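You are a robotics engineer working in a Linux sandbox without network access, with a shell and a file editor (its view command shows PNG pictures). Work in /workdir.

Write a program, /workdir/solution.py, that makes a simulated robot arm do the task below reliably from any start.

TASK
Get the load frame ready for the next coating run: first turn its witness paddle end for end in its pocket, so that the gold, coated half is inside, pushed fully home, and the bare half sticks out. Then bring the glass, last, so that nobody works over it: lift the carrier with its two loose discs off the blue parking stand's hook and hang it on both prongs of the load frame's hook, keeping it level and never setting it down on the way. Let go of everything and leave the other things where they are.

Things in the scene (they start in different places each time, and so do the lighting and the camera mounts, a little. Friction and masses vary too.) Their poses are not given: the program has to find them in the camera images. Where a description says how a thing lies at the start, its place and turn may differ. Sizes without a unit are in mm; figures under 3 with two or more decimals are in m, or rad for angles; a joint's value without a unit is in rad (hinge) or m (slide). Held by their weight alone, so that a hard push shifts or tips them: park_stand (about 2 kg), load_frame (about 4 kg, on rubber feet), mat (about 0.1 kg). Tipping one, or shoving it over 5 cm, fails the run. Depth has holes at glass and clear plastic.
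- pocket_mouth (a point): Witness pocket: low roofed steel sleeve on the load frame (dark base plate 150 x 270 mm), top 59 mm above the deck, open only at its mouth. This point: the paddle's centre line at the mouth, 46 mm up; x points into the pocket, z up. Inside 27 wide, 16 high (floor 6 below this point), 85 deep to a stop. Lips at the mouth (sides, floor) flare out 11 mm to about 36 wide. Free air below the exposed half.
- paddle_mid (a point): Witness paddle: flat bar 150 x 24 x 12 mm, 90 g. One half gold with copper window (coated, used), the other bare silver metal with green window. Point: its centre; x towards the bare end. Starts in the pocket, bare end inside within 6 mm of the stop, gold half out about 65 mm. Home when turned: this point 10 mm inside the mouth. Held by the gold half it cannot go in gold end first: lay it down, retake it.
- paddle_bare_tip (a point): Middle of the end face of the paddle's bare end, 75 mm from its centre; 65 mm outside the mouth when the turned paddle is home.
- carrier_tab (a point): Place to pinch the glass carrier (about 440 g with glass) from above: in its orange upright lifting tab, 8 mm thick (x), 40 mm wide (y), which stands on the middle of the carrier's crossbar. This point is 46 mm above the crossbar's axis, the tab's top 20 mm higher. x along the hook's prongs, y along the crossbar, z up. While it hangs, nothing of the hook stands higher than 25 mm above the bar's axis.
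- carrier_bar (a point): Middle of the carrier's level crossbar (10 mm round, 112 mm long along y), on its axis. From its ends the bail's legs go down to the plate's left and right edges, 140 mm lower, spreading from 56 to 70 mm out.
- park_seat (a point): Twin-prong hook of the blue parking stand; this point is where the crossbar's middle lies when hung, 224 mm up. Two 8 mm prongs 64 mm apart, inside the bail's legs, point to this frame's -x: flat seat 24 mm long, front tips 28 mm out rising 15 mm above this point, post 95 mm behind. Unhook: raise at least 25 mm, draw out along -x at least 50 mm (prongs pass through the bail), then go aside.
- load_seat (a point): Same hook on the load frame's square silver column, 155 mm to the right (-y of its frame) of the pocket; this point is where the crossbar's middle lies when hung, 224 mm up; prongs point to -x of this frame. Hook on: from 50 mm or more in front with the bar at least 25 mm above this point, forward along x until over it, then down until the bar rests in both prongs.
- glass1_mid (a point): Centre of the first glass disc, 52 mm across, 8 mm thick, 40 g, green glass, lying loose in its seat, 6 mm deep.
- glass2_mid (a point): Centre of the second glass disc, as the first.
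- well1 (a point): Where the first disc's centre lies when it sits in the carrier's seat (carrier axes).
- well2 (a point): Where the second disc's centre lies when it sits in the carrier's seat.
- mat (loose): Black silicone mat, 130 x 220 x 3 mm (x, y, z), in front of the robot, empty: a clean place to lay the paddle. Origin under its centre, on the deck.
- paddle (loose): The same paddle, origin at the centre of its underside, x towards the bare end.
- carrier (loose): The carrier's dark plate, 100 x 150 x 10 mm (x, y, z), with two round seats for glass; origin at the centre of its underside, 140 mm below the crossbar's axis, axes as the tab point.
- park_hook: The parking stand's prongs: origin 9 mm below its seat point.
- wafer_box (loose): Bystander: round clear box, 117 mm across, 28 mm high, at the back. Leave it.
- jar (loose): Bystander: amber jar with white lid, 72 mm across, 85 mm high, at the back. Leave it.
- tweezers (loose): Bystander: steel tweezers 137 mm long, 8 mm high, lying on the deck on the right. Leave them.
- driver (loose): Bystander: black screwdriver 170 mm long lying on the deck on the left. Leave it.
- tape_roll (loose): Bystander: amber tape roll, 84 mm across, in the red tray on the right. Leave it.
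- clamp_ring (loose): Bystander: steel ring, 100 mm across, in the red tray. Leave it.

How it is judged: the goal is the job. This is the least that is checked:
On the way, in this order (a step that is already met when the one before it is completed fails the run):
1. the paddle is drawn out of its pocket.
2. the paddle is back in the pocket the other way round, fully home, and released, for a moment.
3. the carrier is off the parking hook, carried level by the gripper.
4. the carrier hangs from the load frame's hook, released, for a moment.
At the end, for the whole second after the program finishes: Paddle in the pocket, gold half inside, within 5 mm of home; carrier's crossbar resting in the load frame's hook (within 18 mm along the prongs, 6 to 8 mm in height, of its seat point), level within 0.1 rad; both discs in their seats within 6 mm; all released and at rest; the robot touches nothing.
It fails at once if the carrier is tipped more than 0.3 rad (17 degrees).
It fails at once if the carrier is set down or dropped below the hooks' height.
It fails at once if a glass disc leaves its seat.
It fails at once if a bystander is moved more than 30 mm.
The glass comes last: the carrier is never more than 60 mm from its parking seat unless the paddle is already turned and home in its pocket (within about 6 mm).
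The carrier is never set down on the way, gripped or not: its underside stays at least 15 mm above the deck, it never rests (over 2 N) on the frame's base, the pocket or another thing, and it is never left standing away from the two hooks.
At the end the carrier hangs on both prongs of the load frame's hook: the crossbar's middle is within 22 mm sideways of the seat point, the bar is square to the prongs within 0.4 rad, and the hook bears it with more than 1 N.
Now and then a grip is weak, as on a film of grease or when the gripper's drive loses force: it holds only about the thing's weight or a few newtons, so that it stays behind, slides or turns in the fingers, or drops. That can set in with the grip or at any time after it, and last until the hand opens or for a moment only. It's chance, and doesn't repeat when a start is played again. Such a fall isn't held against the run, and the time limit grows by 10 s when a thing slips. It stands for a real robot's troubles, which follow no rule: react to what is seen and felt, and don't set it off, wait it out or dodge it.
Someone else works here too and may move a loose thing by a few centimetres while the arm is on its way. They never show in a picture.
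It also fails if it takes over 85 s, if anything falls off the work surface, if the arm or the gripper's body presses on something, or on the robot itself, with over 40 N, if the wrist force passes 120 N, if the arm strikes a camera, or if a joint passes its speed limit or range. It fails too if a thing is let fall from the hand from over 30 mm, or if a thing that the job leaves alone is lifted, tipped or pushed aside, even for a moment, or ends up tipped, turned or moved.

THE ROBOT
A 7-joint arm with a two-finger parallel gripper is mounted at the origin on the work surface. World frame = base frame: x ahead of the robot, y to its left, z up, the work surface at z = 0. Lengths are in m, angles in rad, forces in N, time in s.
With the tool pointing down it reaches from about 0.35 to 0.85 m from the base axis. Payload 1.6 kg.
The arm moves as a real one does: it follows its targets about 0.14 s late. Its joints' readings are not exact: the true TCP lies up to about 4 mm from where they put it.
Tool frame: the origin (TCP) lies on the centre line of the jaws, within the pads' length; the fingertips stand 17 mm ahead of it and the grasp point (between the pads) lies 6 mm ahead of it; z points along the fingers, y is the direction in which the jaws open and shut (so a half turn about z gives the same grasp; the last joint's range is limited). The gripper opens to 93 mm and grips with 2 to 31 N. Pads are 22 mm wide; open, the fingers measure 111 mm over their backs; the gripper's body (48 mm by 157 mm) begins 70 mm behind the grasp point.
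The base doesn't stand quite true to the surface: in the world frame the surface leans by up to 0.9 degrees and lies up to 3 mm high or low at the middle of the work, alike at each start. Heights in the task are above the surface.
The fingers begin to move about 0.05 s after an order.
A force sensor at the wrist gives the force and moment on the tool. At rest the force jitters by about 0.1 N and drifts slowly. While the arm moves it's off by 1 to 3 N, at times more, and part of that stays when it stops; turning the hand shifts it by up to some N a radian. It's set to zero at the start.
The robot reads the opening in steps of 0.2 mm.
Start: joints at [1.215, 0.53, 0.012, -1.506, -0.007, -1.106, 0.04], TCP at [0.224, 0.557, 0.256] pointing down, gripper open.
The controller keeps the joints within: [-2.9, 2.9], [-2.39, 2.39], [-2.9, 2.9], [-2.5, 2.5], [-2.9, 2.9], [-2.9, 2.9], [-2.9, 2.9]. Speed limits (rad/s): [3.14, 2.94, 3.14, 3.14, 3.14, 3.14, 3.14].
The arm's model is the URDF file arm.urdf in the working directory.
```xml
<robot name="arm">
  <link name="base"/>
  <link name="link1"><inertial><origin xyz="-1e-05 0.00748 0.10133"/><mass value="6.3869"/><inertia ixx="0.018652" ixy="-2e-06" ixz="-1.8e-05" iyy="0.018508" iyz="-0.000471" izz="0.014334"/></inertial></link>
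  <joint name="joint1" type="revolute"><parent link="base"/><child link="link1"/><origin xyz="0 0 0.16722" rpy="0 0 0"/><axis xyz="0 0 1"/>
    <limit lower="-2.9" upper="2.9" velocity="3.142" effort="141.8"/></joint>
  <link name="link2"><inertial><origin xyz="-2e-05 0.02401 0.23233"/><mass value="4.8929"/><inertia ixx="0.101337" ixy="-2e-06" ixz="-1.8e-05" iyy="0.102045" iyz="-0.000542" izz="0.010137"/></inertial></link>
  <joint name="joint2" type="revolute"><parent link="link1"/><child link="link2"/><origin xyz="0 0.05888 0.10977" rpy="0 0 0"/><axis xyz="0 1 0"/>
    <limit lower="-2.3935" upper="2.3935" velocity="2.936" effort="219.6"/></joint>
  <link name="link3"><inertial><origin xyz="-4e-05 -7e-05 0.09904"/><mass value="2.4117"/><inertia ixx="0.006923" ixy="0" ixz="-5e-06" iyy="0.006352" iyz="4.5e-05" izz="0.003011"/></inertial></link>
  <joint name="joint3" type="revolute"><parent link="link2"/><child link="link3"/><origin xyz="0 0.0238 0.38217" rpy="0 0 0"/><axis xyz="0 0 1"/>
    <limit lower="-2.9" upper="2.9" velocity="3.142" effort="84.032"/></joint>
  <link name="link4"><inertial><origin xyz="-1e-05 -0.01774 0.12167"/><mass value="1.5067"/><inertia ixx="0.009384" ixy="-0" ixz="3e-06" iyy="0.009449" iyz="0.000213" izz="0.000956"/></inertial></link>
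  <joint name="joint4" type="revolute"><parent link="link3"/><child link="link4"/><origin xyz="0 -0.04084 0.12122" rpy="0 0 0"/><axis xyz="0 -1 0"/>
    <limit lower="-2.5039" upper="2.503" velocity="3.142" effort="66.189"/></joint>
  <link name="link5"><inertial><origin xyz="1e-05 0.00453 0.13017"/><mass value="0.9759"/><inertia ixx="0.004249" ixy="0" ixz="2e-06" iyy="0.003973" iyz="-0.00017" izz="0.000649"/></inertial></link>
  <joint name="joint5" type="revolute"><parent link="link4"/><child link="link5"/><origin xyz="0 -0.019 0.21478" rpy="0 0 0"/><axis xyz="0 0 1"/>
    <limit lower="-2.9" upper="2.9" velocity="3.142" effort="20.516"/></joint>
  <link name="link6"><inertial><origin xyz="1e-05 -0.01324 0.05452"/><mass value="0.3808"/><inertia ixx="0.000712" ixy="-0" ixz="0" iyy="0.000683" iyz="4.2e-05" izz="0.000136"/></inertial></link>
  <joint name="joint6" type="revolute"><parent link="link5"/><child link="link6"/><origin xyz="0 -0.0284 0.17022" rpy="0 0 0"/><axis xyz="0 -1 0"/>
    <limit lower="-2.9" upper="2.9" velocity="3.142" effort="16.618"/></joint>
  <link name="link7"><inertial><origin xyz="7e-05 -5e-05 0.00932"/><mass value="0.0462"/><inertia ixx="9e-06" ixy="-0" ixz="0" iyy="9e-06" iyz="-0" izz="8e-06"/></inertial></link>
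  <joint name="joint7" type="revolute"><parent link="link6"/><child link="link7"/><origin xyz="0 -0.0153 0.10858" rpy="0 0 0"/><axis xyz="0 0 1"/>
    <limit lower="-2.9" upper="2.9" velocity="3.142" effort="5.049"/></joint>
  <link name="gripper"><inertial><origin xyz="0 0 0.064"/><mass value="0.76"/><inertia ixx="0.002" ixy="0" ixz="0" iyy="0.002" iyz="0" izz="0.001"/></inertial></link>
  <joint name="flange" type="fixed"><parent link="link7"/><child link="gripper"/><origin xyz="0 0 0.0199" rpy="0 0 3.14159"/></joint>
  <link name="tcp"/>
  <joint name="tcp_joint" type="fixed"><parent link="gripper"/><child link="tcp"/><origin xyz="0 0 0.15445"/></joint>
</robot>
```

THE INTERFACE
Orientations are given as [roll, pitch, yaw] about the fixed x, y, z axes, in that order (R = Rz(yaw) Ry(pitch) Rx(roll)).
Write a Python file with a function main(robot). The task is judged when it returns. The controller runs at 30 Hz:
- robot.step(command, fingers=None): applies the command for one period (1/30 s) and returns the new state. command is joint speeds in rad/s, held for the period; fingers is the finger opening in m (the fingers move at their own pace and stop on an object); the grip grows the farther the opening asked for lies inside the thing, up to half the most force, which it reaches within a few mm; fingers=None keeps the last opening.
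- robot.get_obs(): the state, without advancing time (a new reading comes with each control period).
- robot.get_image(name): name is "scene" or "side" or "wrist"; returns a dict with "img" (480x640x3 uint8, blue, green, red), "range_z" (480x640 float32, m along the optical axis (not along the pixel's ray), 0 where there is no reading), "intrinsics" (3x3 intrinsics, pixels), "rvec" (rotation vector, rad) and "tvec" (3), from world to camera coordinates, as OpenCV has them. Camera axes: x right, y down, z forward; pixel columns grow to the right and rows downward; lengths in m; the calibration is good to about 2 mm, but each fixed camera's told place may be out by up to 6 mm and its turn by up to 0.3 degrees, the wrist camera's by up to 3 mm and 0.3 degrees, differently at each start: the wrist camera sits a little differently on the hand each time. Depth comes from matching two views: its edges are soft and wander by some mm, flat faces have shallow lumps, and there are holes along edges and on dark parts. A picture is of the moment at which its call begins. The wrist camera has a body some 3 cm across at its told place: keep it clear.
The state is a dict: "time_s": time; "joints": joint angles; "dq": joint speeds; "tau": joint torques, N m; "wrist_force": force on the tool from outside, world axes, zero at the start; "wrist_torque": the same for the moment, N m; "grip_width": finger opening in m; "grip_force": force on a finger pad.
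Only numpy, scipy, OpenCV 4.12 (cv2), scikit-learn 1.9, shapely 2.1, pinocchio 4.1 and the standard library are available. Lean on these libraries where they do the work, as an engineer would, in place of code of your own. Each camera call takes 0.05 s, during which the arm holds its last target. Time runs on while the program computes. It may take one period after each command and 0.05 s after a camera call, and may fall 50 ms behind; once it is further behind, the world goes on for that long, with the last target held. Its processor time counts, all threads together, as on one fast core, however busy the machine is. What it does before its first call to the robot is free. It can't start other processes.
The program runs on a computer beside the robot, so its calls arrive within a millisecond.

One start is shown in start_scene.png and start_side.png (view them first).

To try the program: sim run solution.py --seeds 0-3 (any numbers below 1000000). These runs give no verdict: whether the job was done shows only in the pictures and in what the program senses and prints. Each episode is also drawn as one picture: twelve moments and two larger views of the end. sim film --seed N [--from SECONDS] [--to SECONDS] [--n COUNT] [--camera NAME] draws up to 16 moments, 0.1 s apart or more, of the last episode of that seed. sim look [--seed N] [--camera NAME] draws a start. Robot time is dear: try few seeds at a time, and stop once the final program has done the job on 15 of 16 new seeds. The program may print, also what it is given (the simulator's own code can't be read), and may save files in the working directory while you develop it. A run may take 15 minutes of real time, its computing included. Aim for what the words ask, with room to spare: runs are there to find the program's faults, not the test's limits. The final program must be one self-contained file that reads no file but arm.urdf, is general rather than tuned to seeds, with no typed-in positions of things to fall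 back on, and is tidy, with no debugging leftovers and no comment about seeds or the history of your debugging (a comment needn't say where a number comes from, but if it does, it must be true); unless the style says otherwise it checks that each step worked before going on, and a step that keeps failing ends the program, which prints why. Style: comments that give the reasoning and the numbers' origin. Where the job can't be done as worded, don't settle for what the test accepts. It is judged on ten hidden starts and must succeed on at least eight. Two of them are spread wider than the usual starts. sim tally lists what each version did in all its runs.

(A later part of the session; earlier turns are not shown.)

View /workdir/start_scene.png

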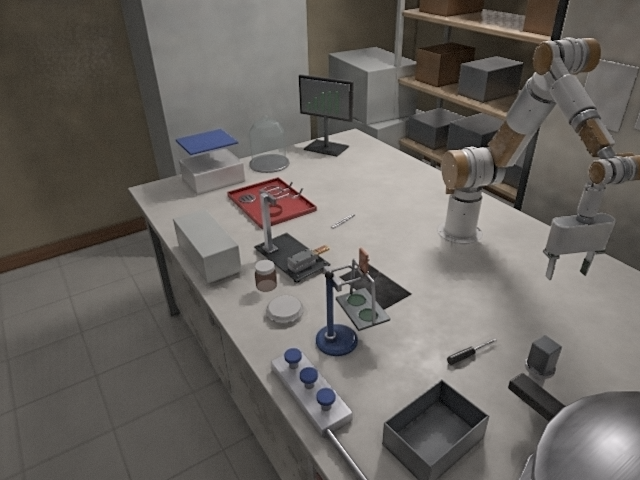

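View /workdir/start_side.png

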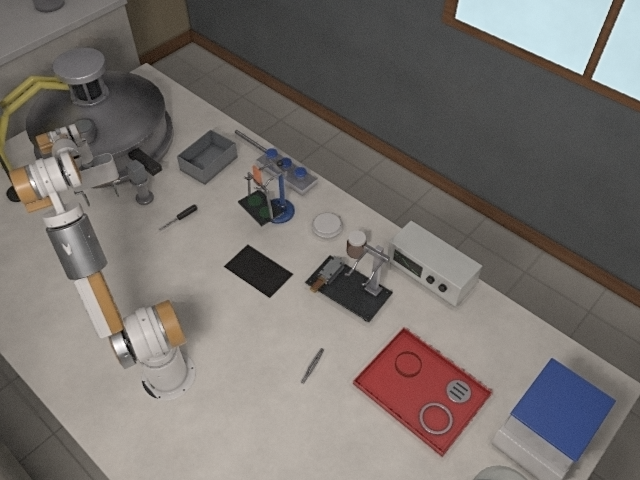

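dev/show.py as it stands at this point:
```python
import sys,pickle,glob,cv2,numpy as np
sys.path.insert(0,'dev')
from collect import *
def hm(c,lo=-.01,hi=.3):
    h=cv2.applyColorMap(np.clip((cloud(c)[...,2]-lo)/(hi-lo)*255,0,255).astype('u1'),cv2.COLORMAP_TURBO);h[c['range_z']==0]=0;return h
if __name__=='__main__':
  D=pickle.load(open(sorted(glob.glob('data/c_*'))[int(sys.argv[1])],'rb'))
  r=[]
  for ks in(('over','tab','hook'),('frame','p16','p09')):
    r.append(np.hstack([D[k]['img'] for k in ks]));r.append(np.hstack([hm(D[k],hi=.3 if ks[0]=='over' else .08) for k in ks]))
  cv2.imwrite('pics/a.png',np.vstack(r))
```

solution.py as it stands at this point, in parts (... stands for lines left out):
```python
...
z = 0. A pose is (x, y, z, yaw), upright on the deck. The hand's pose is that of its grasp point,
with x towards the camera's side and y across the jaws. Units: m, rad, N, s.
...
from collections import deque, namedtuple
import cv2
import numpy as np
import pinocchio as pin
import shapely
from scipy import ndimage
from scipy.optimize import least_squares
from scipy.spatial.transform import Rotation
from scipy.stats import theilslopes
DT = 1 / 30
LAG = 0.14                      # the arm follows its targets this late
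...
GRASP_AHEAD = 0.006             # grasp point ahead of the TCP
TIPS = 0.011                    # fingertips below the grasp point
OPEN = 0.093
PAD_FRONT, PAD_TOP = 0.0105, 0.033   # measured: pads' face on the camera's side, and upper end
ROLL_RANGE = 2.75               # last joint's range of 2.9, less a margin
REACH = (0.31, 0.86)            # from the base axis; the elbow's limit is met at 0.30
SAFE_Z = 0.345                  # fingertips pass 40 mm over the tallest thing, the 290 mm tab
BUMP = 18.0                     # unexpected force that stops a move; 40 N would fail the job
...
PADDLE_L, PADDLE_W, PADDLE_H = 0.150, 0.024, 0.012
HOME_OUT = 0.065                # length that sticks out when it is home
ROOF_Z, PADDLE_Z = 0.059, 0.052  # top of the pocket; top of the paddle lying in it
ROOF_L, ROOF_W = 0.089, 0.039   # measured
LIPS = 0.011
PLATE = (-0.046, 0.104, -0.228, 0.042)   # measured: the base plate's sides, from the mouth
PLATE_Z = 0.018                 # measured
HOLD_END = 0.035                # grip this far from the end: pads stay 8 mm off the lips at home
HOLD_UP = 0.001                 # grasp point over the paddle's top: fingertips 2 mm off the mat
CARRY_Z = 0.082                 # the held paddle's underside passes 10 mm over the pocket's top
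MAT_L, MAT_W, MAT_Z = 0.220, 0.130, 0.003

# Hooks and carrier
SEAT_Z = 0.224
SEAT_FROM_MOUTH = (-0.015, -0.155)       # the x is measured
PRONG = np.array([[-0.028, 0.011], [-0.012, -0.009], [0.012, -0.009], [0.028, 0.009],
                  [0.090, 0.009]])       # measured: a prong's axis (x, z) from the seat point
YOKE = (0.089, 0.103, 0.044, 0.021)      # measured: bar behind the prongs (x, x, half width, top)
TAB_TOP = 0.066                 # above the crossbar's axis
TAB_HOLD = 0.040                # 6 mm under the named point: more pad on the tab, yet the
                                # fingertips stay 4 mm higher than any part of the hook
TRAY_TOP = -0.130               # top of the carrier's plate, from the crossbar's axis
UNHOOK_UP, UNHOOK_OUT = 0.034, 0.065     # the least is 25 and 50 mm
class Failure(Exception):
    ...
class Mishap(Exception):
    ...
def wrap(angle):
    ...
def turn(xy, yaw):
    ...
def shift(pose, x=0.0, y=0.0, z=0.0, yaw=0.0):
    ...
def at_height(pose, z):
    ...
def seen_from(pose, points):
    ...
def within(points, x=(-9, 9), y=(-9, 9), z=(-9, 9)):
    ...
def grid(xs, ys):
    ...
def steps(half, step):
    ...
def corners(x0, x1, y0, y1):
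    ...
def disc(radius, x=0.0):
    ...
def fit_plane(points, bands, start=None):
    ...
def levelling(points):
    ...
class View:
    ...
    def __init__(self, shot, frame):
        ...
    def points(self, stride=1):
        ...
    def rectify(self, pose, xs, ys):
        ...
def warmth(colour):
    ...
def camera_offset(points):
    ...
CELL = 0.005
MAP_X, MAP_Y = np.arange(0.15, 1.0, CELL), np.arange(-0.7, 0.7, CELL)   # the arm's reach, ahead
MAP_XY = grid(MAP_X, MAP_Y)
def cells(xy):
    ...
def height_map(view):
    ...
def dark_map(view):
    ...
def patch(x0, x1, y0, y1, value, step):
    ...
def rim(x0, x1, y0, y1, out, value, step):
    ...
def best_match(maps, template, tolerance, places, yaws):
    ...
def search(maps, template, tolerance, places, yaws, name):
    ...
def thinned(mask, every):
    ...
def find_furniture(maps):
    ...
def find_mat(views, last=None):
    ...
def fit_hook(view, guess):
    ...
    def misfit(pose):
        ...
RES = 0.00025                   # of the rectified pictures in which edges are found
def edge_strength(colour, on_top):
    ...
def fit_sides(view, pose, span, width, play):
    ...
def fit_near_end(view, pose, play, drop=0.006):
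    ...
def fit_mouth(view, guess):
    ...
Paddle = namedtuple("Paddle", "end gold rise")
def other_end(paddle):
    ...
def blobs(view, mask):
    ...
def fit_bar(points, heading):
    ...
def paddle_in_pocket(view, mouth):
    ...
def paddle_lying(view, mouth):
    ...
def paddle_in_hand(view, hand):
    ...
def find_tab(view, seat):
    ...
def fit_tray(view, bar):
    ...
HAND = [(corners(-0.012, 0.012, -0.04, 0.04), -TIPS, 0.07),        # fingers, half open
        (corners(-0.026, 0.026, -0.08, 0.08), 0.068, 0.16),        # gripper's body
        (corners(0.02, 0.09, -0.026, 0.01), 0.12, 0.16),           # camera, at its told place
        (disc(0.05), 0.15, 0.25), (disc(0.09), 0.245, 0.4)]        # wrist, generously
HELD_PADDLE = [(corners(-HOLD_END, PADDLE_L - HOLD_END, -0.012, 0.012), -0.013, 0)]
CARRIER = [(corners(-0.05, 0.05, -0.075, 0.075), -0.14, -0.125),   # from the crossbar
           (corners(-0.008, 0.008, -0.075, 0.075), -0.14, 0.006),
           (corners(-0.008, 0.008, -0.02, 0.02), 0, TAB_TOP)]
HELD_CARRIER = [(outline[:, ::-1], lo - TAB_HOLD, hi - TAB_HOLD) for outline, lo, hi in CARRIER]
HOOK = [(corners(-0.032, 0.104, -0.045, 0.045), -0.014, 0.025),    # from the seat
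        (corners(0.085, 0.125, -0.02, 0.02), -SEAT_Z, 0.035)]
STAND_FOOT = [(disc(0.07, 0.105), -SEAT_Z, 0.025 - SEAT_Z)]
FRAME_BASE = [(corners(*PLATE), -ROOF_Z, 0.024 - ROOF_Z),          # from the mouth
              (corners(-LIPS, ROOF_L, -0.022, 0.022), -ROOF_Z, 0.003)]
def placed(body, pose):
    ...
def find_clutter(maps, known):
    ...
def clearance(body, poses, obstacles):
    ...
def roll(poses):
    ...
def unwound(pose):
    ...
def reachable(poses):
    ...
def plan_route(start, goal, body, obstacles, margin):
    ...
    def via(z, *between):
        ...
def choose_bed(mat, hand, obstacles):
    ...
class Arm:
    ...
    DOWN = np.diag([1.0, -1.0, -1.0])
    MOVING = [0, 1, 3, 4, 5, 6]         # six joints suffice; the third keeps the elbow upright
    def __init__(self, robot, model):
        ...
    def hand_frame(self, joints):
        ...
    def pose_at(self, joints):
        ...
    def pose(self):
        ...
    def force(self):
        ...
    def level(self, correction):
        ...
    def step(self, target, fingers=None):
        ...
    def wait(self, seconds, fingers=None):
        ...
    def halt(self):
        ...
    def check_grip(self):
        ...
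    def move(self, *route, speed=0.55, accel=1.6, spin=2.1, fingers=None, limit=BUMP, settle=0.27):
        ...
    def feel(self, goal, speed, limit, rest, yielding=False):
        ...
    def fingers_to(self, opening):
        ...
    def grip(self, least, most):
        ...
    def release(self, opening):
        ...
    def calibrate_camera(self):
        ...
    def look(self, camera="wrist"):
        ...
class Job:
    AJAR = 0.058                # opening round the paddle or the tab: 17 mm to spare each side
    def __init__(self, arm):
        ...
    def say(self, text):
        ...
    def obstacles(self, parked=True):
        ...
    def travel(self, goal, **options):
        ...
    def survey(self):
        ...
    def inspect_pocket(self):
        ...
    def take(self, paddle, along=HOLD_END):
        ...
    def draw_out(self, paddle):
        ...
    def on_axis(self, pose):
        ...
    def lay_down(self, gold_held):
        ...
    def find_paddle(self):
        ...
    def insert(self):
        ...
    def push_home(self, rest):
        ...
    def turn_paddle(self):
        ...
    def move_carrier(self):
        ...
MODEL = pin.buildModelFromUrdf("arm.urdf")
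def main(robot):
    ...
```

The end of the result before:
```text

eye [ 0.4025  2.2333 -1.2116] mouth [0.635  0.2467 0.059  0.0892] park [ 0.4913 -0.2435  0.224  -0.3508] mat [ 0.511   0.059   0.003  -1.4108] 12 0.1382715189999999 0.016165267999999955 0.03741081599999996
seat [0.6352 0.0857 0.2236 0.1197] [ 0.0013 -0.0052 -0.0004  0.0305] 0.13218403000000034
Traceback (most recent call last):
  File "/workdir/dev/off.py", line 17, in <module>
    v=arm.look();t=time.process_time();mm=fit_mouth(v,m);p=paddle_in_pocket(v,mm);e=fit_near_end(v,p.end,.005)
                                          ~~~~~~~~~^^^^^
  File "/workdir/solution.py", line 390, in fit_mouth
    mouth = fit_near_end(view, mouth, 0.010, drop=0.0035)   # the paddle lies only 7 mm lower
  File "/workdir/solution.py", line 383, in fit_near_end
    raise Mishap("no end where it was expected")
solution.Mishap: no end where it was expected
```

```bash
cd /workdir; sed -i 's/SEAT_FROM_MOUTH = (-0.015/SEAT_FROM_MOUTH = (-0.025/' solution.py; python3 dev/off.py
```

```text

eye [ 0.4025  2.2333 -1.2116] mouth [0.63   0.2498 0.059  0.1092] park [ 0.4913 -0.2435  0.224  -0.3508] mat [ 0.511   0.059   0.003  -1.4108] 12 0.1586995609999997 0.021632768999999996 0.05043007300000024
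seat [0.6352 0.0857 0.2236 0.1197] [ 0.0131 -0.0073 -0.0004  0.0105] 0.12320452500000023
frame [0.6477 0.2452 0.0585 0.0988] seat rel [ -28.2299 -157.4763  165.0813] 0.020830320036217084 paddle [-67.6316  -1.0873  -6.309 ] -67.88157888610536 True 0.0003 0.108
p16 [0.6469 0.2437 0.0582 0.106 ] seat rel [ -28.3664 -155.8914  165.4623] 0.013700343954614128 paddle [-66.908    0.0304  -6.4279] -67.15795050455678 True 0.0031 0.068
p09 [0.6464 0.2435 0.0581 0.1228] seat rel [ -30.4793 -155.2307  165.5706] -0.0030864099527443956 paddle [-67.5007   0.4859  -6.3044] -67.25072877338076 True 0.0022 0.067
tab [ 0.4995 -0.2431  0.2254 -0.2719] [0.0082 0.0004 0.0014 0.0789] [ 3.1468  4.9896 65.5249] 0.007137445665776121 [ 0.0012 -0.0074  0.0007]
tab2 [ 0.499  -0.2423  0.2257 -0.2713] [0.0077 0.0012 0.0017 0.0795] [ 4.9708  4.2824 65.2444] 0.018236007139408483 [ 0.0008 -0.0051  0.0007]
bed [ 0.4691  0.0928  0.016  -1.4108] 0.043757858999999844

eye [-1.2454  1.2911 -1.4003] mouth [ 0.5168 -0.1837  0.059  -0.0908] park [ 0.6226  0.1419  0.224  -0.1508] mat [ 0.474   0.081   0.003  -1.1908] 8 0.09668101299999998 0.023609851000000237 0.051050671999999686
seat [ 0.4722 -0.3361  0.2225 -0.1201] [-0.0057 -0.0003 -0.0015 -0.0293] 0.18131498999999973
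frame [ 0.5196 -0.1835  0.0588 -0.126 ] seat rel [ -27.8139 -157.3395  163.7367] 0.005952310654591647 paddle [-64.748   -0.0695  -6.1029] -65.4979784944501 True 0.0093 0.071
p16 [ 0.5182 -0.1843  0.0587 -0.1201] seat rel [ -27.5    -156.25    163.8636] 0.0 paddle [-64.9857   0.7147  -5.8476] -65.73568007613653 True 0.0003 0.058
p09 [ 0.5182 -0.184   0.0587 -0.1303] seat rel [ -25.9015 -156.7929  163.7905] 0.010203727493954234 paddle [-65.5338  -0.0874  -5.8479] -66.03377151516762 True 0.0005 0.058
tab [ 0.6268  0.1403  0.2243 -0.2231] [ 0.0042 -0.0017  0.0003 -0.0723] [-3.7355 -1.441  66.335 ] 0.005596652928202772 [-0.0074  0.01    0.0001]
tab2 [ 0.6271  0.1404  0.2243 -0.2253] [ 0.0045 -0.0015  0.0003 -0.0745] [-3.7554 -1.9048 66.1124] 0.0049655847361815275 [-0.0137  0.0122  0.0005]
bed [ 0.4257  0.1048  0.016  -1.1908] 0.048465052000000064

eye [ 0.1615 -0.7229 -0.1512] mouth [ 0.5411 -0.0262  0.059   0.0092] park [0.6516 0.1516 0.224  0.2092] mat [ 0.417  -0.001   0.003   1.5692] 9 0.0909315399999997 0.025941931000000196 0.0540553139999993
seat [ 0.5103 -0.1996  0.2242 -0.0433] [-0.0072 -0.0182  0.0002 -0.0525] 0.20169377900000018
frame [ 0.5423 -0.0452  0.0594 -0.0155] seat rel [ -29.562  -154.8847  164.7338] -0.027770636593421036 paddle [-67.1322   0.1927  -6.1846] -68.38219336908278 True 0.0011 0.075
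p16 [ 0.5418 -0.0457  0.0595 -0.0301] seat rel [ -26.7859 -154.7409  164.6423] -0.013142034899161596 paddle [-67.5916  -0.2252  -6.3881] -68.34157632443586 True 0.0049 0.057
p09 [ 0.5415 -0.0461  0.0597 -0.0117] seat rel [ -29.3781 -153.8275  164.4994] -0.031582483330294044 paddle [-68.7713   0.7426  -6.3875] -68.77129553686699 True 0.0036 0.058
tab [0.6534 0.1554 0.2238 0.1527] [ 0.0018  0.0038 -0.0002 -0.0565] [-4.1979  3.9205 65.532 ] 0.00799078539167919 [0.0016 0.003  0.0001]
tab2 [0.6543 0.1559 0.2237 0.1517] [ 0.0027  0.0043 -0.0003 -0.0575] [-4.6945  3.3666 65.4927] -0.007752722683634611 [-0.0086  0.0047  0.0005]
bed [ 0.391  -0.0402  0.016   1.3692] 0.04395910999999941

eye [ 1.0481  1.8975 -0.1896] mouth [ 0.5699  0.3163  0.059  -0.1708] park [ 0.6709 -0.1242  0.224  -0.1708] mat [ 0.411  -0.575   0.003  -0.9708] 9 0.08006487599999978 0.022880719999999855 0.035936736000000025
seat [ 0.5127  0.1656  0.2234 -0.161 ] [-0.0062 -0.0022 -0.0006  0.0098] 0.17409703700000012
frame [ 0.5662  0.3142  0.0591 -0.1688] seat rel [ -27.7789 -155.4942  164.373 ] 0.007857597433816615 paddle [-65.8798   0.402   -6.1212] -66.37978956926004 True -0.0023 0.054
p16 [ 0.5664  0.3139  0.0587 -0.1706] seat rel [ -27.7576 -155.3366  164.7431] 0.009615977296061201 paddle [-67.5609   0.066   -6.3559] -68.0608840021695 True 0.0061 0.05
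p09 [ 0.5661  0.3135  0.0586 -0.1566] seat rel [ -29.6723 -154.4522  164.8081] -0.004393277174400828 paddle [-67.4878   0.8712  -6.2324] -67.98781937150142 True 0.0017 0.053
tab [ 0.6776 -0.135   0.2228 -0.0578] [ 0.0067 -0.0108 -0.0012  0.113 ] [ 0.6502  1.7783 65.1035] -0.00881961054787176 [0.0056 0.0014 0.0006]
tab2 [ 0.6774 -0.1352  0.2226 -0.0603] [ 0.0065 -0.011  -0.0014  0.1105] [ 1.8044  1.3072 65.2461] -0.014118188980200765 [ 0.003  -0.0031  0.0007]
bed [ 0.4189 -0.6142  0.016   1.7708] 0.01865323799999974
```

```bash
cd /workdir; cat > dev/off2.py <<'E'
exec(open('dev/off.py').read().split('for f in')[0])
rows=[]
for f in sorted(glob.glob('data/c_*')):
    D=pickle.load(open(f,'rb'));r=Fake(D);arm=Arm(r,MODEL);J=Job(arm)
    arm.calibrate_camera();views=[arm.look('scene'),arm.look('side')];maps=[height_map(v) for v in views]
    J.mouth,J.park=find_furniture(maps);J.seat=at_height(shift(J.mouth,*SEAT_FROM_MOUTH),SEAT_Z)
    r.k='hook';arm.level(levelling(arm.look().points(4)));seat=fit_hook(arm.look(),J.seat)
    m=at_height(shift(seat,*-np.array(SEAT_FROM_MOUTH)),ROOF_Z);row=[]
    for r.k in('p16','p09'):
        v=arm.look();mm=fit_mouth(v,m);xs=np.arange(-.02,.1,RES);ys=steps(.028,RES);c,h=v.rectify(mm,xs,ys)
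        c=np.nan_to_num(c).astype('u1');hh=cv2.cvtColor((abs(h)<.006).astype('u1')*160,cv2.COLOR_GRAY2BGR)
        for im in(c,hh):
            for y in(-ROOF_W/2,ROOF_W/2): im[::8,int(round((y+.028)/RES))]=(0,0,255)
            for x in(0,ROOF_L): im[int(round((x+.02)/RES)),::8]=(0,0,255)
        row+=[c,hh];g=np.abs(np.diff(c[180:330].mean((0,2))));print(ys[g[:100].argmax()]+RES/2,ys[100+g[100:].argmax()]+RES/2)
    rows.append(np.hstack(row))
cv2.imwrite('pics/a.png',np.vstack([np.hstack(rows[:2]),np.hstack(rows[2:])]))
E
python3 dev/off2.py
```

View /workdir/pics/a.png

```text
-0.021874999999999995 0.021125000000000043
-0.022624999999999996 0.020125000000000042
-0.021624999999999995 0.021625000000000043
-0.021124999999999994 0.021625000000000043
-0.021374999999999995 0.021625000000000043
-0.021624999999999995 0.021125000000000043
-0.021624999999999995 0.021375000000000043
-0.021874999999999995 0.021125000000000043
```

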